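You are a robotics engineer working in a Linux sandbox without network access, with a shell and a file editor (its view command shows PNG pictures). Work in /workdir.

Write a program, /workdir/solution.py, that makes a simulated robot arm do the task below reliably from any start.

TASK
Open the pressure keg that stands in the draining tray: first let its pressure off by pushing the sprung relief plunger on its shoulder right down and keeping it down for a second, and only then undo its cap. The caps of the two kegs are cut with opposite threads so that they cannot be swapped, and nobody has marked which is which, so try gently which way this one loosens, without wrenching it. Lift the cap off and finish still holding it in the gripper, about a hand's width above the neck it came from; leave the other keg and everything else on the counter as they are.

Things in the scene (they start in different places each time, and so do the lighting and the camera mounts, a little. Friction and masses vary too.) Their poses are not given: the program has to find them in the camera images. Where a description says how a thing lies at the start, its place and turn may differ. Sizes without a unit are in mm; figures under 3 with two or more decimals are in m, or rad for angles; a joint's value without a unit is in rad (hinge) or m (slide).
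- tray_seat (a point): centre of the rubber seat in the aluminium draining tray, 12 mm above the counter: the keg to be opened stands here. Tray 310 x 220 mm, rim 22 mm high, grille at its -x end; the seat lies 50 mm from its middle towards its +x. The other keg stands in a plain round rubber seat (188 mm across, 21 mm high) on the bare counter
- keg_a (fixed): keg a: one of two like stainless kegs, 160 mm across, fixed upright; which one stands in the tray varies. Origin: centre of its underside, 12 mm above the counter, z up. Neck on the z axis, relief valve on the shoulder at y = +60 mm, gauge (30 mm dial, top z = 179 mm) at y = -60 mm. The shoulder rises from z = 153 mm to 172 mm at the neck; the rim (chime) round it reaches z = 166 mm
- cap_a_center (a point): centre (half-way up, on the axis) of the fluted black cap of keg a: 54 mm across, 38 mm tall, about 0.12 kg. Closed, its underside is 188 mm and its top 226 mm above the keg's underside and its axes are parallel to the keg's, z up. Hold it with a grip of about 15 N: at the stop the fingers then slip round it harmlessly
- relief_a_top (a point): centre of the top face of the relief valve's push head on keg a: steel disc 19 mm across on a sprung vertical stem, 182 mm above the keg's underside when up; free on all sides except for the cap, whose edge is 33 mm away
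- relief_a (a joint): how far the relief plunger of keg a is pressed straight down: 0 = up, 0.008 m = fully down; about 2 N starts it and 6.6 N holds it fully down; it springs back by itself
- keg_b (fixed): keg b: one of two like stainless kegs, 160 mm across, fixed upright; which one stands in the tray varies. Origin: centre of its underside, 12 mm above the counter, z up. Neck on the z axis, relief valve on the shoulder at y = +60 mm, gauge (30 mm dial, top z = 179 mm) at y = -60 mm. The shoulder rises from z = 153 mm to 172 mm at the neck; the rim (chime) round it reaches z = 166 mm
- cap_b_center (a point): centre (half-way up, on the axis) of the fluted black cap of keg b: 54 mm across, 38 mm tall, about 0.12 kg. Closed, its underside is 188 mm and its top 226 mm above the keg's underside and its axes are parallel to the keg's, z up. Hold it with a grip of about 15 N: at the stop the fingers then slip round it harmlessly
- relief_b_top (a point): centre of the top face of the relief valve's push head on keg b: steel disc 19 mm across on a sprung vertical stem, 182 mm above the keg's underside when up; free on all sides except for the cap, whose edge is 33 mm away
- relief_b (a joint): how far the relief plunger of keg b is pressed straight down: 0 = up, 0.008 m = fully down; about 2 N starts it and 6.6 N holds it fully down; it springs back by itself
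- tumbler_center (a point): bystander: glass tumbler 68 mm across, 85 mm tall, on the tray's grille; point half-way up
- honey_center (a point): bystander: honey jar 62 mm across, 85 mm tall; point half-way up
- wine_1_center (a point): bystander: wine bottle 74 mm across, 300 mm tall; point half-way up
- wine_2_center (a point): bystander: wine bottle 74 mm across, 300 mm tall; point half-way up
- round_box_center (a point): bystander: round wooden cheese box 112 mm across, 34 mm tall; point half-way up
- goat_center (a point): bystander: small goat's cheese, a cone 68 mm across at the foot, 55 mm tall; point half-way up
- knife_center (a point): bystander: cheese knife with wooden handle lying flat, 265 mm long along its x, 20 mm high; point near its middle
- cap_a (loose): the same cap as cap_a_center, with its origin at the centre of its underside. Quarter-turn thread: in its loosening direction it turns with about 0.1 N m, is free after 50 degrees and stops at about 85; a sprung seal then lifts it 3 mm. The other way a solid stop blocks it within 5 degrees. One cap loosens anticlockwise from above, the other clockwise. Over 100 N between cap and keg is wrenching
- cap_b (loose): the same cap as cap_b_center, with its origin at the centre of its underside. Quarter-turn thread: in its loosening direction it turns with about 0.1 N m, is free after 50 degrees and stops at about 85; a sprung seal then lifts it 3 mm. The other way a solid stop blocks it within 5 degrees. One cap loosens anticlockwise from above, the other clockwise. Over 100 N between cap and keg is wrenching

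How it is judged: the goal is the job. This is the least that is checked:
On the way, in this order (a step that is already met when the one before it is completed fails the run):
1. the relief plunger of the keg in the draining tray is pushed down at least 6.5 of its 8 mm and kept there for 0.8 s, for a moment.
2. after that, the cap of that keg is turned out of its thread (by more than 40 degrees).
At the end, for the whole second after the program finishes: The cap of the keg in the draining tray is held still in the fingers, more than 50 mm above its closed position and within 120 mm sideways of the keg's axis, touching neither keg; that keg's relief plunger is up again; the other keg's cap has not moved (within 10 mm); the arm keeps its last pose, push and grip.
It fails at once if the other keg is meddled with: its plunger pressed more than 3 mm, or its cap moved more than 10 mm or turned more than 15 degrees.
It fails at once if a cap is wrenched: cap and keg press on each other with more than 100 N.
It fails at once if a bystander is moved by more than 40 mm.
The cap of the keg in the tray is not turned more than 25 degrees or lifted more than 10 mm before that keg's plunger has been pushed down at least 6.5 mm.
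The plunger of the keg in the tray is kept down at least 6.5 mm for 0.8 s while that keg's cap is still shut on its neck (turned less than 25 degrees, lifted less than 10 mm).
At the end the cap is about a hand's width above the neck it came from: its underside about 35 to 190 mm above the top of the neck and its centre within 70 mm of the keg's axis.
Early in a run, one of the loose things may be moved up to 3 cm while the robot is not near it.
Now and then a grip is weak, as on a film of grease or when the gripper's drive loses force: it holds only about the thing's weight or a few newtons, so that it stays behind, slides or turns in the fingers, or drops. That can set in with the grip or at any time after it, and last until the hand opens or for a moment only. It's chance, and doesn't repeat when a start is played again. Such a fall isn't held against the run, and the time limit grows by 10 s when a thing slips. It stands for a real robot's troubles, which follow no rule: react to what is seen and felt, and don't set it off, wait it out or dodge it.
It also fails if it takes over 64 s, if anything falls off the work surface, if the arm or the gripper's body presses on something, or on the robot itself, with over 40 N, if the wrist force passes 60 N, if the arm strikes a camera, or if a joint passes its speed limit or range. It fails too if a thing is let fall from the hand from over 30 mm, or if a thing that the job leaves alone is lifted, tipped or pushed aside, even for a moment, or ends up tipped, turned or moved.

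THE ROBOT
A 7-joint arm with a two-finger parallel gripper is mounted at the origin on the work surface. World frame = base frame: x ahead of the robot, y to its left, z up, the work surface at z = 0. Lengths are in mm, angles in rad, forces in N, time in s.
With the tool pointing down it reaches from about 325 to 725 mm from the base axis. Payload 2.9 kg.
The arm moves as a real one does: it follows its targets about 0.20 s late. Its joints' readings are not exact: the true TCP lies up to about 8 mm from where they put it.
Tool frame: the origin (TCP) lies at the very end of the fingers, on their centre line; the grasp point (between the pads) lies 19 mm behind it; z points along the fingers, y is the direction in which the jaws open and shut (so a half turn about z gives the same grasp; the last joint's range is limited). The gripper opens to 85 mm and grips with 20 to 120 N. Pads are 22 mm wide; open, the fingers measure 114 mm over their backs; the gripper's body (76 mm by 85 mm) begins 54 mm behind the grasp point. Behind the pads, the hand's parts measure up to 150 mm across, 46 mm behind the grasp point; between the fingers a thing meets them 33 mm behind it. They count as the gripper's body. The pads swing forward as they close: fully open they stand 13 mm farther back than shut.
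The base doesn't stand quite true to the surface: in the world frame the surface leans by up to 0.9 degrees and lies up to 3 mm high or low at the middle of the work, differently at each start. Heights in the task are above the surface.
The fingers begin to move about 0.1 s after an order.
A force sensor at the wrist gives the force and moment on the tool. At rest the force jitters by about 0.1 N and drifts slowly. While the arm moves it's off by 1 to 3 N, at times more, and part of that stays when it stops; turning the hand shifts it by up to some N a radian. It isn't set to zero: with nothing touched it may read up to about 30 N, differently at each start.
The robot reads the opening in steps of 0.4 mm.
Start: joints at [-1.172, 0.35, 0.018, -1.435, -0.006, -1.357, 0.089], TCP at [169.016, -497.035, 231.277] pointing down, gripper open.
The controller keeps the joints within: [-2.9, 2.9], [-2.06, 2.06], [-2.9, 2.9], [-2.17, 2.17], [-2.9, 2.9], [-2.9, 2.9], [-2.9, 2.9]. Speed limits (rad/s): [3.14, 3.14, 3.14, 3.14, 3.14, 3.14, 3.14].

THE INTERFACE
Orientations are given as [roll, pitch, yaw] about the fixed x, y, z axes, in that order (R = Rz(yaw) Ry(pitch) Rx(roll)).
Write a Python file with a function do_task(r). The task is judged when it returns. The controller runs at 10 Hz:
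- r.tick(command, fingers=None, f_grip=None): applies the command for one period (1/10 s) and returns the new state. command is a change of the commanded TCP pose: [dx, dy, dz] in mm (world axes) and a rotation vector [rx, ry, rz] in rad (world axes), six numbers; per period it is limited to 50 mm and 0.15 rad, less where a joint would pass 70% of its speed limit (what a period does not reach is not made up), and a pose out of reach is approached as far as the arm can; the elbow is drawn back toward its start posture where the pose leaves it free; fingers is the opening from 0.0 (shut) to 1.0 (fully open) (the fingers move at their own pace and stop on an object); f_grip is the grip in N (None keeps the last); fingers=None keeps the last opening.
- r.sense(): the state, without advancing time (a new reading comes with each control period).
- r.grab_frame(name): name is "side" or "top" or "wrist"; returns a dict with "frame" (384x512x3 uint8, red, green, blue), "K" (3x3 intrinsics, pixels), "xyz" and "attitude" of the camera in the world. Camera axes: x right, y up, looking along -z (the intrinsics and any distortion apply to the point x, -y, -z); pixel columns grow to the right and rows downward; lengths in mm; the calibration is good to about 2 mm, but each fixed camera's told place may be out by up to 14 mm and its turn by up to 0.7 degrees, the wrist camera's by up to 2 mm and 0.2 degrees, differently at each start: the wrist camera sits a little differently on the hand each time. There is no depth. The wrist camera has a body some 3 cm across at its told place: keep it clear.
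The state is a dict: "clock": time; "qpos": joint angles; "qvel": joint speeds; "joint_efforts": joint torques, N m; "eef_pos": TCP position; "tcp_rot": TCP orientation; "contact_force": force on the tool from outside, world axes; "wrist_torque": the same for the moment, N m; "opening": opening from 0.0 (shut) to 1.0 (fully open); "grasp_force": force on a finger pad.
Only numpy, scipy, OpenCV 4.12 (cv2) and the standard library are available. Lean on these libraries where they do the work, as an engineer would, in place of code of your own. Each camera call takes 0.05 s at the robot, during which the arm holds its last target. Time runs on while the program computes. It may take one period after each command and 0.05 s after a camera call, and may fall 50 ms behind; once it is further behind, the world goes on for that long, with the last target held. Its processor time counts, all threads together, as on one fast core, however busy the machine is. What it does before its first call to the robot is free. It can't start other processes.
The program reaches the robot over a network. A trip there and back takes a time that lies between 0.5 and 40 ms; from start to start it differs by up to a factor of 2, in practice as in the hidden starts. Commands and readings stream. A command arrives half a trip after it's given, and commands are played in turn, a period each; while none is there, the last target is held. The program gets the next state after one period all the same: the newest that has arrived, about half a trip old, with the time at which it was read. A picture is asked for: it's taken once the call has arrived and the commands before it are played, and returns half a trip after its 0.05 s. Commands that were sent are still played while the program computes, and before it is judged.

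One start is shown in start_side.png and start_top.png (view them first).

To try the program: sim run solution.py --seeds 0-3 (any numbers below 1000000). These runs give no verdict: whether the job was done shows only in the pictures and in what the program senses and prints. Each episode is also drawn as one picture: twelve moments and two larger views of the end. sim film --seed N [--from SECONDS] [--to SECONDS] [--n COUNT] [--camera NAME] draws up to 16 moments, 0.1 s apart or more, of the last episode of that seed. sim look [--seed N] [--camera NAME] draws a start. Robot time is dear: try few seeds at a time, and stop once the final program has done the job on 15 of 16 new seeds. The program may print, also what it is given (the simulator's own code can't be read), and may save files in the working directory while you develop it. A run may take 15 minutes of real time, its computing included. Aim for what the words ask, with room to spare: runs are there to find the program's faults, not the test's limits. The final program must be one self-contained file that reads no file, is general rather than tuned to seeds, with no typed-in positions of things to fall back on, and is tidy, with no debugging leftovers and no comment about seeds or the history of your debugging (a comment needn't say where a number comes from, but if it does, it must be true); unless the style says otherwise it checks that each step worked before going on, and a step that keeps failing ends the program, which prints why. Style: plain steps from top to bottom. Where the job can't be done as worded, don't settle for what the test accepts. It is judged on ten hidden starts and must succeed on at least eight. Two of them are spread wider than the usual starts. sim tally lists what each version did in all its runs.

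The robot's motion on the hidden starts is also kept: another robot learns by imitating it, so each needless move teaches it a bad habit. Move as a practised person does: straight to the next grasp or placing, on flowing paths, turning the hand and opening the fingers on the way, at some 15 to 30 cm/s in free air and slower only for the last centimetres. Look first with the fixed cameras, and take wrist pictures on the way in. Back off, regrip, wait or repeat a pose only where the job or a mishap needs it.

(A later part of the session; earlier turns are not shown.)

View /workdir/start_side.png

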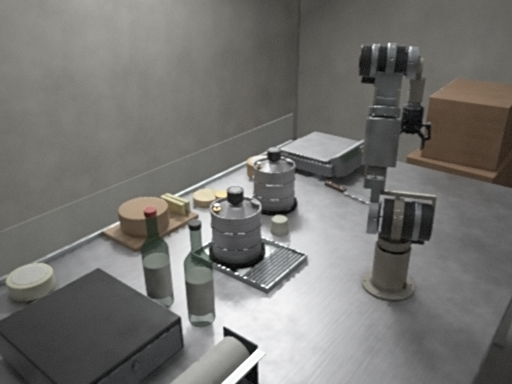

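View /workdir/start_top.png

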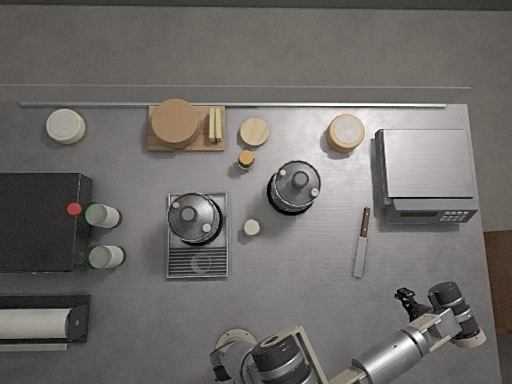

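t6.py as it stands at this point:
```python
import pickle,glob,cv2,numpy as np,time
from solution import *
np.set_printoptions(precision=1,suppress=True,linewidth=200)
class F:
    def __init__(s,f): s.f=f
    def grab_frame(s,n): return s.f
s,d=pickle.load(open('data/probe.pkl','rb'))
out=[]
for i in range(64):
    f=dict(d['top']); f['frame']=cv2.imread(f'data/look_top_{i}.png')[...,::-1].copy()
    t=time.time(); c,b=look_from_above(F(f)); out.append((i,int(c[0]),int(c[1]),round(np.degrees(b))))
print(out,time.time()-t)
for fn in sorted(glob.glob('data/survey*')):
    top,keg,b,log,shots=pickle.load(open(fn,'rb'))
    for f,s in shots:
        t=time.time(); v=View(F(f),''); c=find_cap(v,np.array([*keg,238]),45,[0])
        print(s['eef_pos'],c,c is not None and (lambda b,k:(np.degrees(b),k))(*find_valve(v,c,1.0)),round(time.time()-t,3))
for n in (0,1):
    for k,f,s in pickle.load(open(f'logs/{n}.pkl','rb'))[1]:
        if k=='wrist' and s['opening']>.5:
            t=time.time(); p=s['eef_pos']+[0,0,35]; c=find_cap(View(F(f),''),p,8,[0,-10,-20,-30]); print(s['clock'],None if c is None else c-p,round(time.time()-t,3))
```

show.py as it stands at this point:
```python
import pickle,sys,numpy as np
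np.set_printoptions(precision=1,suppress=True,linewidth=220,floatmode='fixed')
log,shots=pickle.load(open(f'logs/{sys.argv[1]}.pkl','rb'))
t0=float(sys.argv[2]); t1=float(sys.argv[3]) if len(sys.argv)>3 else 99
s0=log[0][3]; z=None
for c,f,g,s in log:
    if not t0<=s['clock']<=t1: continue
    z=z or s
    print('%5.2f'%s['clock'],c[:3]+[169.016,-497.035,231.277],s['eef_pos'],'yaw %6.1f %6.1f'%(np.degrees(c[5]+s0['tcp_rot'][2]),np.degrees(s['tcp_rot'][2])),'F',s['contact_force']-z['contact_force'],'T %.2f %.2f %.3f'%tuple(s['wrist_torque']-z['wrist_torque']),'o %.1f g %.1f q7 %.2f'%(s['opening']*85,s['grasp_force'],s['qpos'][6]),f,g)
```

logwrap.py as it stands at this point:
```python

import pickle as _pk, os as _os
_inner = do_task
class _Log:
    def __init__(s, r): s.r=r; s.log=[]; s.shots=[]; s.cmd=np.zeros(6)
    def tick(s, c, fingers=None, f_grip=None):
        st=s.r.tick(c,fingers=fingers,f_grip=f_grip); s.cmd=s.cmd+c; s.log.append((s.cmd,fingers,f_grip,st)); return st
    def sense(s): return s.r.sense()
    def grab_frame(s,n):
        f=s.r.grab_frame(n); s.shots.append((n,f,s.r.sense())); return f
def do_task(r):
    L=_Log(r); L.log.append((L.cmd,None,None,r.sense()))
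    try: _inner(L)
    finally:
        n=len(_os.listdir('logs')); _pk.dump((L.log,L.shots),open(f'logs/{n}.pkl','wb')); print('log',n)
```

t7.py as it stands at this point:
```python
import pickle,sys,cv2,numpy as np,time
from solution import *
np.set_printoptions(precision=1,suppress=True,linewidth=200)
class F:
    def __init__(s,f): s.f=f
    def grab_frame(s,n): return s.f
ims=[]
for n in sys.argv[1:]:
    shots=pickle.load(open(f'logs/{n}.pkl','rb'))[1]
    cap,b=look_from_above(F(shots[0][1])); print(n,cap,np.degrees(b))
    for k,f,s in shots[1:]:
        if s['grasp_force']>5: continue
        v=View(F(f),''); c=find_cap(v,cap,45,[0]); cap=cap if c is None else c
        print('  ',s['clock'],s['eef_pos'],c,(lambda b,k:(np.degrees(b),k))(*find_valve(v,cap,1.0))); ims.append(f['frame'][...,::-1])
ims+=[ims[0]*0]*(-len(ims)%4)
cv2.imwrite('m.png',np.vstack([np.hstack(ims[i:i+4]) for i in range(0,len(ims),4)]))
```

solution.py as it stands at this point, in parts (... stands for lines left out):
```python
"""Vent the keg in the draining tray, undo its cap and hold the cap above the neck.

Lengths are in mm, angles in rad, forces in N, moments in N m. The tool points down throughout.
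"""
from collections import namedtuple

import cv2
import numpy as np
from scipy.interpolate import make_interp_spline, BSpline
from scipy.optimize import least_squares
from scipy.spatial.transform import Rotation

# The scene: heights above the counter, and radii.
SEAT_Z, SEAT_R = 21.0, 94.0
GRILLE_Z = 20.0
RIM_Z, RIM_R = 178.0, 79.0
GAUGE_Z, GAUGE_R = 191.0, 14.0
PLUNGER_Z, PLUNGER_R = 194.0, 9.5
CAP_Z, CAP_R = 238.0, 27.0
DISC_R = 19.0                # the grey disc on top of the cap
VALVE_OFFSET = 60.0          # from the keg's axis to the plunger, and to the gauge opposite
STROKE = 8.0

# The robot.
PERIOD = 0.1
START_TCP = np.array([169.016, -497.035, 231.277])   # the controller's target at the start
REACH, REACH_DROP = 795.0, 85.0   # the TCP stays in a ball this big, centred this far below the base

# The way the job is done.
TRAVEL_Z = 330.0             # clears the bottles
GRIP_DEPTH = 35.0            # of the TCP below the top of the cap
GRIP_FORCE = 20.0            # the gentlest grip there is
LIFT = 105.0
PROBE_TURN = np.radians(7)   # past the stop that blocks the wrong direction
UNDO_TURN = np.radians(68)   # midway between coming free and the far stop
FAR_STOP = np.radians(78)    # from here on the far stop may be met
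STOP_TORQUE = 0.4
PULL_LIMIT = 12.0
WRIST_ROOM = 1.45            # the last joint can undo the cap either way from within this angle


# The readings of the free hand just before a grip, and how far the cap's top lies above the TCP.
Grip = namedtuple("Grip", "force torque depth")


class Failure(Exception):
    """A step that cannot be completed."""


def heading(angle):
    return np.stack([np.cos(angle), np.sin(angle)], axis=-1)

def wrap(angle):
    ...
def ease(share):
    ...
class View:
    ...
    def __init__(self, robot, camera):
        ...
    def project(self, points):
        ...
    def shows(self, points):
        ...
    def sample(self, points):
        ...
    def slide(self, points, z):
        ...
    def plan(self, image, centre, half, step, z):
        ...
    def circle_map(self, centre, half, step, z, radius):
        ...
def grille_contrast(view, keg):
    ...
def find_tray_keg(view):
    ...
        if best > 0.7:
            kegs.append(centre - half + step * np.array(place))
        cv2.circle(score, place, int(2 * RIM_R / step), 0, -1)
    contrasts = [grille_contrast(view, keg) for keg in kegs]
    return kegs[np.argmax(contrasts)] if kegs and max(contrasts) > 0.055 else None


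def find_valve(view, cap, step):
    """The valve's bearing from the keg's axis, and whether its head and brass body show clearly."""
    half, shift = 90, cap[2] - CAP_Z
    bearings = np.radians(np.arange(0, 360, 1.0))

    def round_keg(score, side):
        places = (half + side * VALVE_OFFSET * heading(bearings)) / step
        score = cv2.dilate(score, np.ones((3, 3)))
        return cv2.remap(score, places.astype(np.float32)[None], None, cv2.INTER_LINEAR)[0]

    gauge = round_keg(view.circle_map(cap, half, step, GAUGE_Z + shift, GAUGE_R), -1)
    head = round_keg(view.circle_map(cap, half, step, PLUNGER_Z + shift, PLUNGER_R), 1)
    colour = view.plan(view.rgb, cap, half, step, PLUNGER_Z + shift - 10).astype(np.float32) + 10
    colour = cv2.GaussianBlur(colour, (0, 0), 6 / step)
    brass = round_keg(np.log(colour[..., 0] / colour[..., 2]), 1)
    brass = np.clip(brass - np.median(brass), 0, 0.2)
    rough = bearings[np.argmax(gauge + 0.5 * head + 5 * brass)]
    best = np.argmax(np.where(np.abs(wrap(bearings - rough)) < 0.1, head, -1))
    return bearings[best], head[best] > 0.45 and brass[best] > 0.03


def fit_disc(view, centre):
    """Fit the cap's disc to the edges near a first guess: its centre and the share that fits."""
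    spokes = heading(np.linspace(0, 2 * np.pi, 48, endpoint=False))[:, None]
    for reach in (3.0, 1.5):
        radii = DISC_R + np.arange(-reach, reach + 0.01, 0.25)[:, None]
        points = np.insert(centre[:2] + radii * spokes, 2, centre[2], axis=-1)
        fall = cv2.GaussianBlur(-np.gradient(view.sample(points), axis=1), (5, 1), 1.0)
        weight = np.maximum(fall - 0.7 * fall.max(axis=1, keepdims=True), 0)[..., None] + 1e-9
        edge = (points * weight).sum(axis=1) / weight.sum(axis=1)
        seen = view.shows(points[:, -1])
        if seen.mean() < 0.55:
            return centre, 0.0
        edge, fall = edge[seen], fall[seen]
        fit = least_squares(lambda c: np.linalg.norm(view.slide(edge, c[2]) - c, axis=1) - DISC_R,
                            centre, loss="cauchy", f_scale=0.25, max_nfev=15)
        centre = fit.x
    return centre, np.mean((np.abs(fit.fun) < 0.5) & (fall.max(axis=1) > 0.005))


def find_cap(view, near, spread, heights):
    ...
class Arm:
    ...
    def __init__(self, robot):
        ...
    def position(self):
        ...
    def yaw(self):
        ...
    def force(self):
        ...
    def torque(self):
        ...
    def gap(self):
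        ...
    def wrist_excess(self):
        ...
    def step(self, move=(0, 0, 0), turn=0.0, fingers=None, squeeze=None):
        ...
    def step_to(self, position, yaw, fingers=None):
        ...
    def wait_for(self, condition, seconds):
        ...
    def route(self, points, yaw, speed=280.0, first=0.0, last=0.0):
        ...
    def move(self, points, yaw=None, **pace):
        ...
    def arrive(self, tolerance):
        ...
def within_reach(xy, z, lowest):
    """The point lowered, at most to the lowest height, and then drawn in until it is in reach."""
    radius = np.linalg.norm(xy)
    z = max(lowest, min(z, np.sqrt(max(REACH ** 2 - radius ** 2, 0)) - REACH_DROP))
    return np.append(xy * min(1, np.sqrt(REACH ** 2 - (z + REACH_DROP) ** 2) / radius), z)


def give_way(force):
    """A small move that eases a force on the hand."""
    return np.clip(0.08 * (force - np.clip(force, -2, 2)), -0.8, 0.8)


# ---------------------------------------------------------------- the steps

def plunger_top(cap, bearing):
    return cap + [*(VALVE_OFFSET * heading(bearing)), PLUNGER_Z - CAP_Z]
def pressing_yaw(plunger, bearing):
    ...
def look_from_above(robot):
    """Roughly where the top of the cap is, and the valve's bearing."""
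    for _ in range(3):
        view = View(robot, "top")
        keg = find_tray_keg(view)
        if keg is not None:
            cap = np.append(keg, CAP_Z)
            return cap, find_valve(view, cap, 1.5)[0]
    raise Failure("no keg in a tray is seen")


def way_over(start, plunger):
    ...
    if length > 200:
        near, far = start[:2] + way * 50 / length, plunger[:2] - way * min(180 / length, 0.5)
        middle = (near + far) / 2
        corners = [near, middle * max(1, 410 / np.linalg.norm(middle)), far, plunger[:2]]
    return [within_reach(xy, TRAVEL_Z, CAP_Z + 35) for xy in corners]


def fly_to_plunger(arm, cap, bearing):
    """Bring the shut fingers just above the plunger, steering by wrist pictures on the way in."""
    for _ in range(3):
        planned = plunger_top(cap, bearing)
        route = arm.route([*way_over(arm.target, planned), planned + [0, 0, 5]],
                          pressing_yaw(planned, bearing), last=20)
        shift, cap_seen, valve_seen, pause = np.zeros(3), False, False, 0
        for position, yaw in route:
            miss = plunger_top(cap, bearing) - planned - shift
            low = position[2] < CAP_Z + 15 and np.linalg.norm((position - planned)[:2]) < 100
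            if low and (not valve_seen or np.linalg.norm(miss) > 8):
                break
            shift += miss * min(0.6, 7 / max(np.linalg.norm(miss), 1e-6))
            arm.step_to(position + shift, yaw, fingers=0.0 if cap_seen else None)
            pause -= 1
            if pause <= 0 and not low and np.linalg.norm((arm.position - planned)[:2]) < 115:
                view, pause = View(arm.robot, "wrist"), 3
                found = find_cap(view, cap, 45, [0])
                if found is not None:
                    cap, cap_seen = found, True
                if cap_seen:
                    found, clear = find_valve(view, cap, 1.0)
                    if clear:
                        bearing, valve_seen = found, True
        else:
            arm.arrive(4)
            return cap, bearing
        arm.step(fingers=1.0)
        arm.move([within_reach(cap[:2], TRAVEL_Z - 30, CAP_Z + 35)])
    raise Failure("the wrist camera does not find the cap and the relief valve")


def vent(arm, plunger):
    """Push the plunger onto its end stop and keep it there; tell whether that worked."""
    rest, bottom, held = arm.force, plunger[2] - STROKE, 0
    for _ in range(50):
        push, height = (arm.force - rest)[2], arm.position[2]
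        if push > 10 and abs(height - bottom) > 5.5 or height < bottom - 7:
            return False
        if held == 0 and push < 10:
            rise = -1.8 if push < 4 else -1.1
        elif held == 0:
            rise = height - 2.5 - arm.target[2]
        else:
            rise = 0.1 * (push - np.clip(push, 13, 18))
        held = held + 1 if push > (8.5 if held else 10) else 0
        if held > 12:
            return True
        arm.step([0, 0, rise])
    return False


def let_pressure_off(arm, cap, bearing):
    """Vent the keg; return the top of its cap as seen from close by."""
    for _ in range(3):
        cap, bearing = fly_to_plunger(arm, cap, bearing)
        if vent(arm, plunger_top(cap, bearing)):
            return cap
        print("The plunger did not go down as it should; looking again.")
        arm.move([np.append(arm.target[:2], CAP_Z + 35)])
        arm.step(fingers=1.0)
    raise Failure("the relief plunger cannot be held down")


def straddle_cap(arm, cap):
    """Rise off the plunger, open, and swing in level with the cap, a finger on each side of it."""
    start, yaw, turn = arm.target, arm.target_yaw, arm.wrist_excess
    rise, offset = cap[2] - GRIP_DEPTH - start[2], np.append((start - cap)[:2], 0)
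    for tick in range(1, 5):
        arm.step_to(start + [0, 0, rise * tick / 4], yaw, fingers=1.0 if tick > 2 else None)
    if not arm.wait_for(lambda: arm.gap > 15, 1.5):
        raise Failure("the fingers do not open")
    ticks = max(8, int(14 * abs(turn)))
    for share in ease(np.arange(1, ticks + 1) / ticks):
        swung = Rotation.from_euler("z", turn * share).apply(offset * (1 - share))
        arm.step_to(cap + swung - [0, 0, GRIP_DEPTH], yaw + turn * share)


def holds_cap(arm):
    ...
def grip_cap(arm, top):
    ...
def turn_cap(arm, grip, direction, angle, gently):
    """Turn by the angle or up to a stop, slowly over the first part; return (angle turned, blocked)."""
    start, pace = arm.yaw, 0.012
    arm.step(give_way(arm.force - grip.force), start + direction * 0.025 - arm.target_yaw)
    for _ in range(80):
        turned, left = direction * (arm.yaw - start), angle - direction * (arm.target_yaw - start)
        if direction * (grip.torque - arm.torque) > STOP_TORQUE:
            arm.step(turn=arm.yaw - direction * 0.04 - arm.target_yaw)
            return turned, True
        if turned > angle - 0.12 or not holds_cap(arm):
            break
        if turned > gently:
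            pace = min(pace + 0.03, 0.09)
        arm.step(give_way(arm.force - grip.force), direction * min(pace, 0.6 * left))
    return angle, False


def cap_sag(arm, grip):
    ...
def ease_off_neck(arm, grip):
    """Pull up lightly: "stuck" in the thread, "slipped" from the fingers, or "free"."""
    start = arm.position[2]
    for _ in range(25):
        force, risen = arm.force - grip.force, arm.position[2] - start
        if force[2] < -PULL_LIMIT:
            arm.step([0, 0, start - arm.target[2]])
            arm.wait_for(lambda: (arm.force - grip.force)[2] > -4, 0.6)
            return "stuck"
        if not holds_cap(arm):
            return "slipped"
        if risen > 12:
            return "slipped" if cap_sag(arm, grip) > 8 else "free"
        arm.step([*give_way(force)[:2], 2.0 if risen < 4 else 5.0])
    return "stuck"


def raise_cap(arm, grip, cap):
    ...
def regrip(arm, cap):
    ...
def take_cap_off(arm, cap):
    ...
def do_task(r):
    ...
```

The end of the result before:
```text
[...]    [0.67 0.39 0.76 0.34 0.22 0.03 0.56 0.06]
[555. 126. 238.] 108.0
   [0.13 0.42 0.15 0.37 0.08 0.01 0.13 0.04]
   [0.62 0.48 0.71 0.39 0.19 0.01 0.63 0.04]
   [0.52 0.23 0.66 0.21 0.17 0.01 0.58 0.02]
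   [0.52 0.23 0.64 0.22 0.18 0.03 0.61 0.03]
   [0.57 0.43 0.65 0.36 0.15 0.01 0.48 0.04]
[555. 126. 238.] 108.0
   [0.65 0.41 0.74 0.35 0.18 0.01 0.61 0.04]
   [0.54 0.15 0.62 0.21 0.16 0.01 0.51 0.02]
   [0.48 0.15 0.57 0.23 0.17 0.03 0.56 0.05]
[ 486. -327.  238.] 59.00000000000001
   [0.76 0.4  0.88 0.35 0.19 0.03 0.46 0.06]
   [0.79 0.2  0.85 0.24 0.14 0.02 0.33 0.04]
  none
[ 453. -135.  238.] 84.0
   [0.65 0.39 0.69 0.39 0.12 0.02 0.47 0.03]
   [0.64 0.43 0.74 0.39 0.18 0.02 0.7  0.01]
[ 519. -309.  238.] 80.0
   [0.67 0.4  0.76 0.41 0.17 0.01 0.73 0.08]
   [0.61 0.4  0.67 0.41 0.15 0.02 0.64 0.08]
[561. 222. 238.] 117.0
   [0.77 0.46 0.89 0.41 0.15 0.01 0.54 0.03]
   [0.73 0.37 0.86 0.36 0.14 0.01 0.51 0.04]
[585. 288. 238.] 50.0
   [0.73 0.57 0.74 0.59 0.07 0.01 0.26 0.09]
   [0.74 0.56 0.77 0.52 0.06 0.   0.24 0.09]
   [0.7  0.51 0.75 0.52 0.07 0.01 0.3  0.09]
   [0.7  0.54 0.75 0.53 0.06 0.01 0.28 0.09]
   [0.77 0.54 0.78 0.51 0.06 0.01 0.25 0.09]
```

```bash
cd /workdir; python3 - <<'E'
s=open('solution.py').read()
def rep(a,b):
    global s
    assert s.count(a)==1,(a,s.count(a)); s=s.replace(a,b)
def between(a,b,new):
    global s
    i=s.index(a); j=s.index(b,i); s=s[:i]+new+s[j:]
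between('def find_valve(','def fit_disc','''def round_keg(score, step, spread):
    """From a plan of the keg's top, the best value within spread of each place the valve may have."""
    size = 2 * round(spread / step) + 1
    score = cv2.dilate(score, cv2.getStructuringElement(cv2.MORPH_ELLIPSE, (size, size)))
    places = (KEG_PLAN + VALVE_OFFSET * heading(BEARINGS)) / step
    return cv2.remap(score, places.astype(np.float32)[None], None, cv2.INTER_LINEAR)[0]


def redness(view, cap, step, blur, against):
    """Plan of red against another colour channel at the height of the valve's brass body."""
    colour = view.plan(view.rgb, cap, KEG_PLAN, step, cap[2] - CAP_Z + BRASS_Z).astype(np.float32) + 10
    colour = cv2.GaussianBlur(colour, (0, 0), blur / step)
    return np.log(colour[..., 0] / colour[..., against])


def guess_valve(view, cap):
    """The valve's bearing from the keg's axis, from the top camera: a brass spot opposite the gauge."""
    step = 1.5
    gauge = round_keg(view.circle_map(cap, KEG_PLAN, step, GAUGE_Z, GAUGE_R), step, 2)
    head = round_keg(view.circle_map(cap, KEG_PLAN, step, PLUNGER_Z, PLUNGER_R), step, 2)
    brass = round_keg(redness(view, cap, step, 6, against=2), step, 2)
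    brass = np.clip(brass - np.median(brass), 0, 0.2)
    return BEARINGS[np.argmax(np.roll(gauge, len(BEARINGS) // 2) + 0.5 * head + 5 * brass)]


def find_valve(view, cap, expected):
    """The valve's bearing from the wrist camera, or None: the round head on its brass body."""
    head = round_keg(view.circle_map(cap, KEG_PLAN, 0.5, cap[2] - CAP_Z + PLUNGER_Z, PLUNGER_R), 0.5, 1.5)
    brass = round_keg(redness(view, cap, 1.0, 1, against=1), 1.0, 11)
    brass = np.clip(brass - np.median(brass), 0, 0.05)
    score = cv2.blur(np.tile(head + 5 * brass, 3)[None], (3, 1))[0, len(head):-len(head)]
    best = np.argmax(score)
    backed_up = brass[best] > 0.04 or abs(wrap(BEARINGS[best] - expected)) < 0.2
    return BEARINGS[best] if head[best] > 0.52 and backed_up else None


''')
rep('find_valve(view, cap, 1.5)[0]','guess_valve(view, cap)')
rep('CAP_Z, CAP_R =','BRASS_Z = 184.0\nCAP_Z, CAP_R =')
rep('''STROKE = 8.0
''','''STROKE = 8.0
KEG_PLAN = 90                # half the side of a map of a keg's top
BEARINGS = np.radians(np.arange(360.0))
''')
between('def fly_to_plunger(','def let_pressure_off','''def fly_to_plunger(arm, cap, bearing):
    """Bring the shut fingers just above the plunger, steering by wrist pictures on the way in."""
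    for _ in range(4):
        planned, planned_bearing = plunger_top(cap, bearing), bearing
        route = arm.route([*way_over(arm.target, planned), planned + [0, 0, 5]],
                          pressing_yaw(planned, bearing), last=20)
        shift, cap_seen, valve_seen, pause = np.zeros(3), False, False, 0
        while route:
            position, yaw = route[0]
            near = np.linalg.norm((arm.position - planned)[:2]) < 130
            low = near and position[2] < CAP_Z + 15
            if near and (not valve_seen if low else pause <= 0):
                view, pause = View(arm.robot, "wrist"), 3
                found = find_cap(view, cap, 45, [0])
                if found is not None:
                    cap, cap_seen = found, True
                found = find_valve(view, cap, bearing) if cap_seen else None
                if found is not None:
                    bearing, valve_seen = found, True
            if low and not valve_seen or abs(wrap(bearing - planned_bearing)) > 0.3:
                break
            # Steer onto what was seen, and go down beside the cap only when in line.
            miss = plunger_top(cap, bearing) - planned - shift
            shift += miss * min(0.6, 8 / max(np.linalg.norm(miss), 1e-6))
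            if not low or np.linalg.norm(miss) < 10:
                route.pop(0)
            arm.step_to(position + shift, yaw, fingers=0.0 if cap_seen else None)
            pause -= 1
        else:
            arm.arrive(4)
            return cap, bearing
        if not valve_seen:
            arm.step(fingers=1.0)
            arm.move([within_reach(arm.target[:2], TRAVEL_Z, CAP_Z + 35),
                      within_reach(cap[:2], TRAVEL_Z, CAP_Z + 35)])
    raise Failure("the wrist camera does not find the cap and the relief valve")


def vent(arm, plunger):
    """Push the plunger onto its end stop and keep it there; tell whether that worked."""
    bottom, held = plunger[2] - STROKE, 0
    free, trace = [arm.force[2]], []
    for _ in range(50):
        height = arm.position[2]
        if height > plunger[2] + 2:
            free.append(arm.force[2])
        push = arm.force[2] - np.median(free)
        trace.append((height, push))
        if push > 10 and abs(height - bottom) > 6 or height < bottom - 7:
            return False
        if held == 0 and push <= 10:
            rise = -1.8 if push < 4 else -1.1
        elif held == 0:
            # A plunger pushes back on the way down, unlike anything solid.
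            spring = [force for z, force in trace if 1 < z - height < 5]
            if not spring or np.median(spring) < 2:
                return False
            rise = height - 2.5 - arm.target[2]
        else:
            rise = 0.1 * (push - np.clip(push, 13, 18))
        held = held + 1 if push > (8.5 if held else 10) else 0
        if held > 12:
            return True
        arm.step([0, 0, rise])
    return False


''')
rep('''        arm.move([np.append(arm.target[:2], CAP_Z + 35)])
        arm.step(fingers=1.0)
''','''        arm.move([np.append(arm.target[:2], CAP_Z + 35)])
        arm.step(fingers=1.0)
        arm.move([within_reach(cap[:2], TRAVEL_Z, CAP_Z + 35)])
''')
rep('''    for tick in range(1, 5):
        arm.step_to(start + [0, 0, rise * tick / 4], yaw, fingers=1.0 if tick > 2 else None)
    if not arm.wait_for(lambda: arm.gap > 15, 1.5):''','''    for share in (0.4, 0.8, 1.0):
        arm.step_to(start + [0, 0, rise * share], yaw)
    arm.step(fingers=1.0)
    if not arm.wait_for(lambda: arm.gap > 5, 1.5):''')
rep('from collections import namedtuple','from dataclasses import dataclass')
between('# The readings of the free','class Failure','''
@dataclass
class Grip:
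    """What the wrist sensor reads without load, and how far the cap's top lies above the TCP."""
    force: np.ndarray
    torque: float
    depth: float


''')
rep('''        arm.step(give_way(arm.force - grip.force), direction * min(pace, 0.6 * left))
''','''        before = arm.yaw
        arm.step(give_way(arm.force - grip.force), direction * min(pace, 0.6 * left))
        drift = 0.6 * abs(arm.yaw - before)   # the sensor's zero shifts as the hand turns
        grip.torque += np.clip(arm.torque - grip.torque, -drift, drift)
''')
open('solution.py','w').write(s)
E
sed -i "s/(lambda b,k:(np.degrees(b),k))(\*find_valve(v,cap,1.0))/(lambda x: x and np.degrees(x))(find_valve(v,cap,b+np.pi)),round(time.time()-t,3)/; s/        v=View/        t=time.time(); v=View/" t7.py; python3 t7.py 0 1 2 3 4 5
python3 t6.py 2>/dev/null | head -1 | tr -d '[]' | sed 's/), (/\n/g' | awk -F, '{printf "%s ", $4}'; echo
cat > summ.py <<'E'
import pickle,sys,numpy as np
for n in sys.argv[1:]:
    log,shots=pickle.load(open(f'logs/{n}.pkl','rb'))
    S=[l[3] for l in log]; t=np.array([s['clock'] for s in S]); o=np.array([s['opening']*85 for s in S]); g=np.array([s['grasp_force'] for s in S]); P=np.array([s['eef_pos'] for s in S]); T=np.array([s['wrist_torque'][2] for s in S]); F=np.array([s['contact_force'] for s in S]); q=np.array([s['qpos'] for s in S]); y=np.degrees(np.unwrap([s['tcp_rot'][2] for s in S]))
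    pr=np.where((o<3)&(g>.3))[0]; 
    if not len(pr): print(n,'no press'); continue
    zb=P[pr,2].min(); dn=pr[P[pr,2]<zb+1.0]
    h=np.where((abs(o-53.5)<1.5)&(g>1))[0]
    if not len(h): print(n,'no grip'); continue
    i=h[0]; j=[k for k in h if P[k,2]<P[i,2]+4][-1]; dT=T[i:j]-T[i-1]
    print(n,'T %.1f pics %d | travel %.1f down %.1fs | q7 %.2f..%.2f | yaw %.0f..%.0f | tz %.2f..%.2f jump %.2f | F %.0f | g %.0f..%.0f | lift %.0f gap %.1f'%(t[-1],len(shots),P[pr[0],2]-zb,t[dn[-1]]-t[dn[0]],q[:,6].min(),q[:,6].max(),(y[i:]-y[i]).min(),(y[i:]-y[i]).max(),dT.min(),dT.max(),np.abs(np.diff(dT)).max(),np.linalg.norm(F[i:]-F[i-1],axis=1).max(),g[i+1:].min(),g[i+1:].max(),P[-1,2]-P[i,2],o[-1]))
E
cat solution.py logwrap.py > dev.py; sim run dev.py --seeds 6-10; python3 summ.py $(seq 2 10)
```

```text
0 [555. 126. 238.] 110.0
   3.2167 [511.  138.8 335.8] [543.9 120.6 241.6] 111.0 0.03
   3.5917 [537.7 199.7 321.5] [544.4 121.2 241.2] 111.0 0.027
   3.9667 [544.2 212.2 274.2] [544.4 121.2 240.9] 110.0 0.037
1 [ 486. -327.  238.] 59.99999999999999
   1.9917 [ 494.8 -289.2  334.4] [ 494.5 -352.5  235.9] 59.00000000000001 0.035
   2.3667 [ 541.2 -256.5  306.6] [ 494.6 -352.9  235.5] 59.00000000000001 0.035
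   2.7417 [ 542.9 -270.2  252.2] None 59.99999999999999 0.028
2 [ 453. -135.  238.] 87.0
   2.2667 [ 405.8 -151.8  332.9] [ 449.8 -129.6  234.4] 85.0 0.034
   2.6333 [442.9 -95.3 303. ] [ 450.1 -129.5  234.7] 85.0 0.035
3 [ 519. -309.  238.] 80.0
   2.0917 [ 459.1 -298.5  333.2] [ 519.1 -320.5  232.1] 81.0 0.032
   2.4667 [ 510.3 -270.7  299.5] [ 519.6 -320.2  231.6] 81.0 0.035
4 [561. 222. 238.] 122.0
   3.55 [503.  211.9 328.9] [572.  219.7 234.9] 123.00000000000001 0.033
   3.925 [530.4 259.3 284.5] [572.3 219.8 234.8] 123.00000000000001 0.033
5 [585. 288. 238.] 50.0
   3.8667 [587.9 272.4 301.6] [593.8 285.8 239.4] 51.0 0.034
   5.25 [595.5 284.3 298.2] [593.8 285.8 239. ] 51.0 0.033
   5.625 [598.6 294.2 288.2] [593.9 285.9 239.3] 51.0 0.031
   6.8 [593.7 286.4 298.6] [594.  285.9 239.4] 51.0 0.03
   7.175 [577.2 271.3 303.6] [593.9 285.9 239.6] 51.0 0.031
 110  61  119  84  120  81  49  66  67  84  65  98  52  53  106  77  61  53  109  85  73  122  90  86  123  77  86  114  105  116  124  65  95  53  112  136  99  74  110  90  64  125  116  78  112  113  60  87  88  83  83  70  50  126  109  48  125  60  119  77  98  65  64  65) 0.17395615577697754 
seed 6: ran (15.11 s, 0.12 s of it while the program computed)
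  peaks (forces smoothed over 0.04 s; joint_speed as a share of its limit): {'wrist_N': 17.73, 'joint_speed': 0.28}
  printed:
    Done: the keg is vented and its cap is held above the neck.
    log 7
seed 7: ran (13.82 s, 0.13 s of it while the program computed)
  peaks (forces smoothed over 0.04 s; joint_speed as a share of its limit): {'wrist_N': 19.65, 'joint_speed': 0.33}
  printed:
    Done: the keg is vented and its cap is held above the neck.
    log 6
seed 8: ran (14.94 s, 0.12 s of it while the program computed)
  peaks (forces smoothed over 0.04 s; joint_speed as a share of its limit): {'wrist_N': 21.94, 'joint_speed': 0.29}
  printed:
    Done: the keg is vented and its cap is held above the neck.
    log 9
seed 9: ran (14.19 s, 0.12 s of it while the program computed)
  peaks (forces smoothed over 0.04 s; joint_speed as a share of its limit): {'wrist_N': 18.28, 'joint_speed': 0.29}
  printed:
    Done: the keg is vented and its cap is held above the neck.
    log 8
seed 10: ran (15.02 s, 0.13 s of it while the program computed)
  peaks (forces smoothed over 0.04 s; joint_speed as a share of its limit): {'wrist_N': 18.52, 'joint_speed': 0.27}
  printed:
    Done: the keg is vented and its cap is held above the neck.
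    log 10
seed 6 drawn, picture: /workdir/pics/film_15_6.png
seed 7 drawn, picture: /workdir/pics/film_15_7.png
seed 8 drawn, picture: /workdir/pics/film_15_8.png
seed 9 drawn, picture: /workdir/pics/film_15_9.png
seed 10 drawn, picture: /workdir/pics/film_15_10.png
5 run
2 T 12.4 pics 5 | travel 7.9 down 1.5s | q7 0.09..1.67 | yaw -0..67 | tz -0.07..0.01 jump 0.03 | F 9 | g 23..24 | lift 103 gap 53.5
3 T 12.0 pics 5 | travel 7.3 down 1.5s | q7 0.09..1.42 | yaw -0..68 | tz -0.08..0.45 jump 0.07 | F 9 | g 22..23 | lift 103 gap 53.8
4 T 13.8 pics 5 | travel 7.0 down 1.5s | q7 0.09..2.43 | yaw -65..7 | tz -0.88..0.29 jump 0.49 | F 24 | g 23..28 | lift 103 gap 53.5
5 T 16.6 pics 8 | travel 0.4 down 1.6s | q7 -0.31..0.90 | yaw -68..0 | tz -0.36..0.08 jump 0.06 | F 5 | g 22..23 | lift 102 gap 53.5
6 T 12.4 pics 5 | travel 8.0 down 1.5s | q7 0.09..1.97 | yaw -0..67 | tz -0.12..0.01 jump 0.06 | F 10 | g 20..25 | lift 102 gap 53.5
7 T 13.7 pics 5 | travel 7.6 down 1.6s | q7 -0.30..0.85 | yaw -68..0 | tz -0.39..0.03 jump 0.05 | F 10 | g 22..24 | lift 103 gap 53.5
8 T 12.8 pics 5 | travel 7.6 down 1.6s | q7 0.09..2.48 | yaw -66..6 | tz -0.80..0.11 jump 0.42 | F 8 | g 22..23 | lift 102 gap 53.5
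9 T 13.6 pics 5 | travel 7.2 down 1.5s | q7 -1.73..0.09 | yaw -6..66 | tz -0.17..0.93 jump 0.50 | F 13 | g 22..24 | lift 102 gap 53.5
10 T 13.6 pics 5 | travel 8.0 down 1.4s | q7 -0.59..0.56 | yaw -68..0 | tz -0.74..0.04 jump 0.07 | F 9 | g 22..23 | lift 103 gap 53.8
```

```bash
cd /workdir; python3 show.py 4 8.6 12.6| cut -c1-150; python3 - <<'E'
import pickle,numpy as np
np.set_printoptions(precision=1,suppress=True)
for n in range(2,11):
    S=[l[3] for l in pickle.load(open(f'logs/{n}.pkl','rb'))[0]]
    i=[k for k,s in enumerate(S) if abs(s['opening']*85-53.5)<1.5 and s['grasp_force']>5][0]
    print(n,S[-1]['contact_force']-S[i-2]['contact_force']+[0,0,1.2])
E
```

View /workdir/pics/film_15_8.png

```text
 8.62 [570.4 221.9 200.2] [569.5 222.8 200.3] yaw  -48.2  -47.5 F [0.0 0.0 0.0] T 0.00 0.00 0.000 o 53.5 g 24.1 q7 1.34 None None
 8.72 [569.9 221.9 200.4] [569.5 222.7 200.3] yaw  -46.1  -47.5 F [ 3.1 -0.6 -1.5] T -0.14 -0.52 -0.007 o 53.5 g 24.0 q7 1.34 None None
 8.82 [569.7 221.9 200.6] [569.5 222.7 200.4] yaw  -45.4  -47.5 F [ 5.1 -0.3 -2.2] T -0.07 -0.85 -0.007 o 53.5 g 23.9 q7 1.34 None None
 8.93 [569.6 221.9 200.7] [569.5 222.7 200.3] yaw  -44.7  -46.5 F [ 4.5  0.5 -0.8] T -0.03 -0.72 -0.131 o 53.5 g 24.0 q7 1.32 None None
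 9.03 [569.5 221.9 200.9] [569.5 222.7 200.3] yaw  -44.0  -45.6 F [ 3.1  0.2 -0.2] T -0.06 -0.52 -0.133 o 53.5 g 24.2 q7 1.30 None None
 9.12 [569.3 221.9 201.1] [569.6 222.6 200.3] yaw  -43.3  -44.8 F [ 2.9 -0.6  0.6] T -0.12 -0.46 -0.150 o 53.5 g 24.2 q7 1.29 None None
 9.22 [569.0 221.9 201.4] [569.6 222.6 200.3] yaw  -42.6  -44.1 F [ 3.7 -0.4  0.2] T -0.10 -0.55 -0.129 o 53.5 g 24.1 q7 1.27 None None
 9.32 [568.8 221.9 201.7] [569.6 222.6 200.3] yaw  -42.0  -43.4 F [3.3 0.0 0.4] T -0.10 -0.55 -0.121 o 53.5 g 24.2 q7 1.26 None None
 9.43 [568.6 221.9 202.0] [569.6 222.6 200.3] yaw  -41.3  -42.7 F [3.7 0.3 0.2] T -0.08 -0.59 -0.181 o 53.5 g 24.2 q7 1.25 None None
 9.53 [568.5 221.9 202.3] [569.6 222.6 200.3] yaw  -40.6  -42.1 F [4.3 0.1 0.4] T 0.01 -0.62 -0.258 o 53.5 g 24.2 q7 1.24 None None
 9.62 [568.3 221.9 202.6] [569.5 222.6 200.4] yaw  -39.9  -41.6 F [ 5.2  0.8 -3.1] T 0.07 -0.74 -0.564 o 53.5 g 23.8 q7 1.23 None None
 9.72 [568.3 221.9 202.6] [569.5 222.6 200.4] yaw  -43.9  -41.1 F [ 7.3  2.6 -6.2] T 0.31 -1.06 -0.877 o 53.5 g 23.5 q7 1.22 None None
 9.82 [568.3 221.9 202.6] [569.5 222.6 200.4] yaw  -42.5  -41.3 F [ 9.4  2.3 -8.4] T 0.31 -1.37 -0.385 o 53.5 g 23.3 q7 1.22 None None
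 9.93 [568.3 221.9 202.5] [569.6 222.6 200.4] yaw  -44.9  -42.0 F [ 9.9  2.0 -8.8] T 0.22 -1.41 -0.007 o 53.5 g 23.2 q7 1.23 None None
10.03 [568.4 221.9 202.4] [569.6 222.6 200.4] yaw  -49.0  -42.4 F [11.3  2.4 -9.7] T 0.34 -1.74 0.150 o 53.5 g 23.1 q7 1.24 None None
10.12 [568.5 221.9 202.2] [569.3 222.7 200.5] yaw  -54.2  -44.8 F [ 18.9   6.1 -12.8] T 0.77 -2.93 0.148 o 53.5 g 23.0 q7 1.27 None None
10.22 [569.2 222.1 201.8] [568.6 222.8 200.6] yaw  -59.4  -48.5 F [ 20.6   7.0 -18.9] T 0.83 -3.03 0.158 o 53.5 g 23.9 q7 1.33 None None
10.32 [570.0 222.4 201.0] [567.6 223.0 200.7] yaw  -64.5  -52.9 F [ 19.0   5.8 -25.8] T 0.84 -2.80 0.253 o 53.5 g 25.0 q7 1.41 None None
10.43 [570.7 222.6 200.2] [567.7 223.8 200.6] yaw  -69.7  -57.8 F [ 17.1   5.5 -23.3] T 0.80 -2.54 0.287 o 53.5 g 25.3 q7 1.49 None None
10.53 [571.3 222.8 199.4] [568.0 224.5 200.6] yaw  -74.8  -62.8 F [ 12.7   4.9 -19.7] T 0.76 -1.87 0.273 o 53.5 g 25.7 q7 1.57 None None
10.62 [571.5 223.0 198.6] [568.4 225.1 200.6] yaw  -80.0  -67.9 F [  9.9   4.0 -15.3] T 0.66 -1.42 0.290 o 53.5 g 26.1 q7 1.65 None None
10.72 [571.5 223.1 198.0] [569.0 225.3 200.6] yaw  -85.1  -73.1 F [  8.9   3.8 -13.3] T 0.60 -1.28 0.281 o 53.5 g 26.3 q7 1.74 None None
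10.82 [571.5 223.1 197.5] [569.5 225.3 200.6] yaw  -90.3  -78.2 F [ 10.3   4.2 -11.7] T 0.68 -1.43 0.274 o 53.5 g 26.5 q7 1.82 None None
10.93 [571.6 223.2 197.1] [569.9 225.5 200.7] yaw  -95.5  -83.4 F [ 11.9   5.1 -10.8] T 0.83 -1.78 0.267 o 53.5 g 26.6 q7 1.91 None None
11.03 [571.7 223.4 196.9] [570.4 225.6 200.7] yaw -100.6  -88.6 F [13.6  6.6 -9.2] T 0.98 -2.22 0.251 o 53.5 g 26.6 q7 1.99 None None
11.12 [572.0 223.7 196.7] [570.8 225.2 200.9] yaw -105.8  -93.8 F [11.9  4.6 -7.1] T 0.78 -2.18 0.154 o 53.5 g 26.8 q7 2.08 None None
11.22 [572.2 223.8 196.7] [571.4 224.4 201.9] yaw -110.5  -99.1 F [ 6.6  2.6 -0.2] T 0.42 -1.42 0.107 o 53.5 g 27.5 q7 2.16 None None
11.32 [572.2 223.8 197.0] [572.0 224.0 202.4] yaw -112.4 -104.1 F [ 7.0  2.1 -2.0] T 0.31 -1.48 0.118 o 53.5 g 27.5 q7 2.25 None None
11.43 [572.2 223.8 197.1] [572.3 223.8 202.4] yaw -113.2 -107.9 F [ 7.3  2.0 -1.4] T 0.27 -1.48 0.118 o 53.5 g 27.5 q7 2.31 None None
11.53 [572.2 223.8 199.1] [572.5 223.6 202.6] yaw -113.2 -110.3 F [ 8.0  2.2 -2.0] T 0.31 -1.53 0.127 o 53.5 g 27.5 q7 2.35 None None
11.62 [572.2 223.8 201.1] [572.5 223.5 202.6] yaw -113.2 -111.8 F [ 7.7  2.0 -1.5] T 0.32 -1.53 0.111 o 53.5 g 27.5 q7 2.38 None None
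11.72 [572.2 223.8 203.1] [572.5 223.4 202.5] yaw -113.2 -112.5 F [ 8.3  2.2 -1.2] T 0.27 -1.61 0.121 o 53.5 g 27.5 q7 2.39 None None
11.82 [572.2 223.8 205.1] [572.4 223.5 202.7] yaw -113.2 -112.9 F [ 7.8  3.2 -1.3] T 0.48 -1.54 0.112 o 53.5 g 27.5 q7 2.40 None None
11.93 [572.2 223.8 207.1] [572.4 223.4 203.6] yaw -113.2 -113.0 F [ 7.9  2.3 -1.1] T 0.36 -1.59 0.124 o 53.5 g 27.5 q7 2.40 None None
12.03 [572.2 223.8 209.1] [572.0 223.4 203.9] yaw -113.2 -113.0 F [ 7.8  2.2 -5.7] T 0.41 -1.55 0.102 o 53.5 g 27.1 q7 2.40 None None
12.12 [572.2 223.8 211.1] [571.4 223.3 204.4] yaw -113.2 -113.0 F [ 7.4  2.3 -7.0] T 0.35 -1.52 0.106 o 53.5 g 27.0 q7 2.41 None None
12.22 [572.2 223.8 213.1] [571.6 223.6 205.5] yaw -113.2 -113.0 F [ 7.3  2.2 -7.0] T 0.38 -1.50 0.100 o 53.5 g 27.0 q7 2.41 None None
12.32 [572.2 223.8 215.1] [571.7 223.7 206.7] yaw -113.2 -113.0 F [ 7.5  2.6 -6.4] T 0.39 -1.50 0.095 o 53.5 g 27.0 q7 2.41 None None
12.43 [572.2 223.8 220.1] [571.8 223.8 209.3] yaw -113.2 -113.0 F [ 7.0  2.2 -6.9] T 0.39 -1.47 0.094 o 53.5 g 27.0 q7 2.41 None None
12.53 [572.2 223.8 225.1] [571.9 223.9 213.6] yaw -113.2 -113.0 F [ 7.3  1.8 -6.8] T 0.40 -1.46 0.100 o 53.5 g 27.0 q7 2.41 None None
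2 [-1.1 -0.2  1. ]
3 [-0.6  0.1 -0.3]
4 [-0.7  0.4 -0.4]
5 [0.9 1.3 0.6]
6 [-1.4  0.6  0.5]
7 [1.  1.2 0.3]
8 [-1.4 -0.6 -0.5]
9 [-1.2  0.9 -0.5]
10 [-0.5 -0.  -0.5]
```

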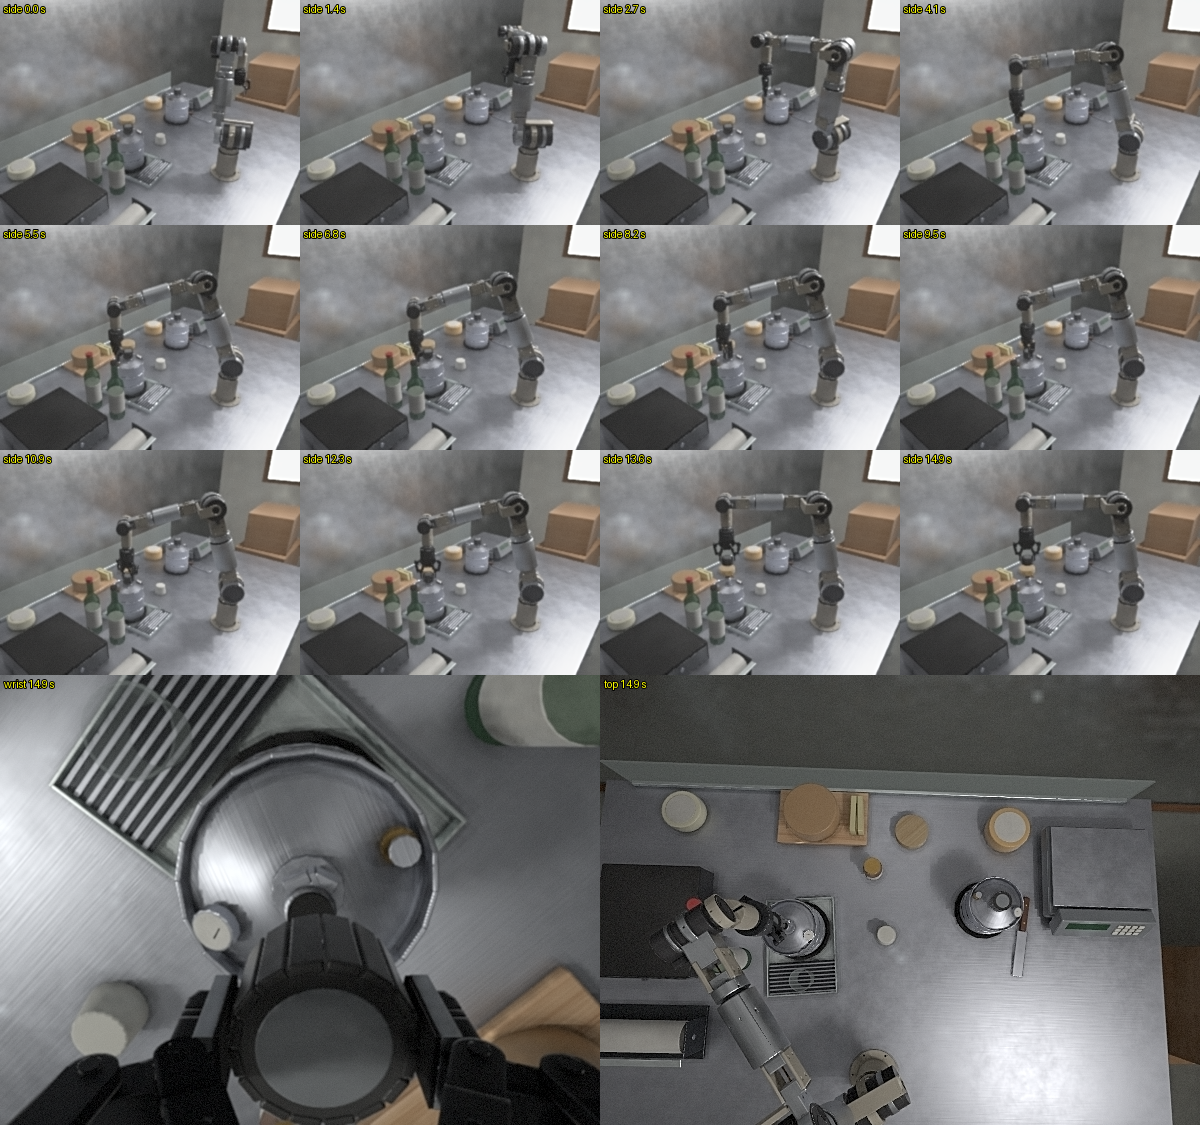

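```bash
cd /workdir; python3 - <<'E'
s=open('solution.py').read()
def rep(a,b):
    global s
    assert s.count(a)==1,(a,s.count(a)); s=s.replace(a,b)
rep('drift = 0.6 *','drift = 1.2 *')
rep('''def give_way(force):
    """A small move that eases a force on the hand."""
    return np.clip(0.08 * (force - np.clip(force, -2, 2)), -0.8, 0.8)
''','''def give_way(arm, grip):
    """A small move that eases the force between the hand and the cap."""
    force = arm.force - grip.force
    return np.clip(0.08 * (force - np.clip(force, -2, 2)) + 0.3 * (arm.position - arm.target), -0.8, 0.8)
''')
rep('start + direction * 0.025 - arm.target_yaw)','direction * 0.025)')
s=s.replace('give_way(arm.force - grip.force)','give_way(arm, grip)').replace('give_way(force)','give_way(arm, grip)')
open('solution.py','w').write(s)
E
cat > inject.py <<'E'

_task = do_task
class _Fault:
    """MODE = (kind, trigger, ticks): fingers stand just off the cap while the readings say they hold."""
    def __init__(s,r): s.r=r; s.f=1.0; s.z0=None; s.left=None; s.st=r.sense(); s.n=0
    def tick(s,c,fingers=None,f_grip=None):
        kind,trig,ticks=MODE
        if fingers is not None: s.f=fingers
        if s.z0 is None and s.f==0 and abs(s.st['opening']*85-53.5)<1 and s.st['grasp_force']>10: s.z0=s.st['eef_pos'][2]
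        if s.z0 is not None:
            s.n+=1; up=s.st['eef_pos'][2]-s.z0
            if s.left is None and (s.n>=trig if kind=='time' else up>trig): s.left=ticks; print('inject at',s.st['clock'],up)
        on=bool(s.left)
        if on:
            s.left-=1
            if s.f>0.5 or kind=='time' and up>33: s.left=0; on=False
        s.st=s.r.tick(c,fingers=0.655 if on else s.f,f_grip=f_grip)
        return dict(s.st,opening=53.5/85,grasp_force=22.) if on else s.st
    def sense(s): return s.r.sense()
    def grab_frame(s,n): return s.r.grab_frame(n)
def do_task(r): _task(_Fault(r))
E
cat > runf.sh <<'E'
(cat solution.py; echo "MODE=$1"; cat inject.py logwrap.py) > fault.py; sim run fault.py --seeds $2 | grep -v '^$'
E
sh runf.sh "('time',1,999)" 8-9; sh runf.sh "('height',85,4)" 11-13
```

```text
seed 8: ran (23.79 s, 0.1 s of it while the program computed)
  peaks (forces smoothed over 0.04 s; joint_speed as a share of its limit): {'wrist_N': 25.97, 'joint_speed': 0.28}
  printed:
    inject at 8.7833 0.0
    The cap slipped.
    The cap slipped.
    The cap is still in its thread.
    Done: the keg is vented and its cap is held above the neck.
    log 12
seed 9: ran (21.9 s, 0.09 s of it while the program computed)
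  peaks (forces smoothed over 0.04 s; joint_speed as a share of its limit): {'wrist_N': 22.59, 'joint_speed': 0.28}
  printed:
    inject at 7.8083 0.0
    The cap slipped.
    The cap is still in its thread.
    Done: the keg is vented and its cap is held above the neck.
    log 11
seed 8 drawn, picture: /workdir/pics/film_17_8.png
seed 9 drawn, picture: /workdir/pics/film_17_9.png
2 run
seed 11: ran (14.82 s, 0.17 s of it while the program computed)
  peaks (forces smoothed over 0.04 s; joint_speed as a share of its limit): {'wrist_N': 25.51, 'joint_speed': 0.34}
  printed:
    inject at 13.2417 91.52703133229616
    Done: the keg is vented and its cap is held above the neck.
    log 14
seed 12: ran (17.27 s, 0.15 s of it while the program computed)
  peaks (forces smoothed over 0.04 s; joint_speed as a share of its limit): {'wrist_N': 15.99, 'joint_speed': 0.36}
  printed:
    inject at 12.25 93.9613112671428
    The cap has slid in the fingers; gripping harder.
    The cap slipped.
    Stopped: the cap is no longer on its neck.
    log 15
seed 13: ran (13.72 s, 0.13 s of it while the program computed)
  peaks (forces smoothed over 0.04 s; joint_speed as a share of its limit): {'wrist_N': 19.87, 'joint_speed': 0.37}
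  printed:
    inject at 12.025 89.23065763288798
    Done: the keg is vented and its cap is held above the neck.
    log 13
seed 11 drawn, picture: /workdir/pics/film_20_11.png
seed 12 drawn, picture: /workdir/pics/film_20_12.png
seed 13 drawn, picture: /workdir/pics/film_20_13.png
3 run
```

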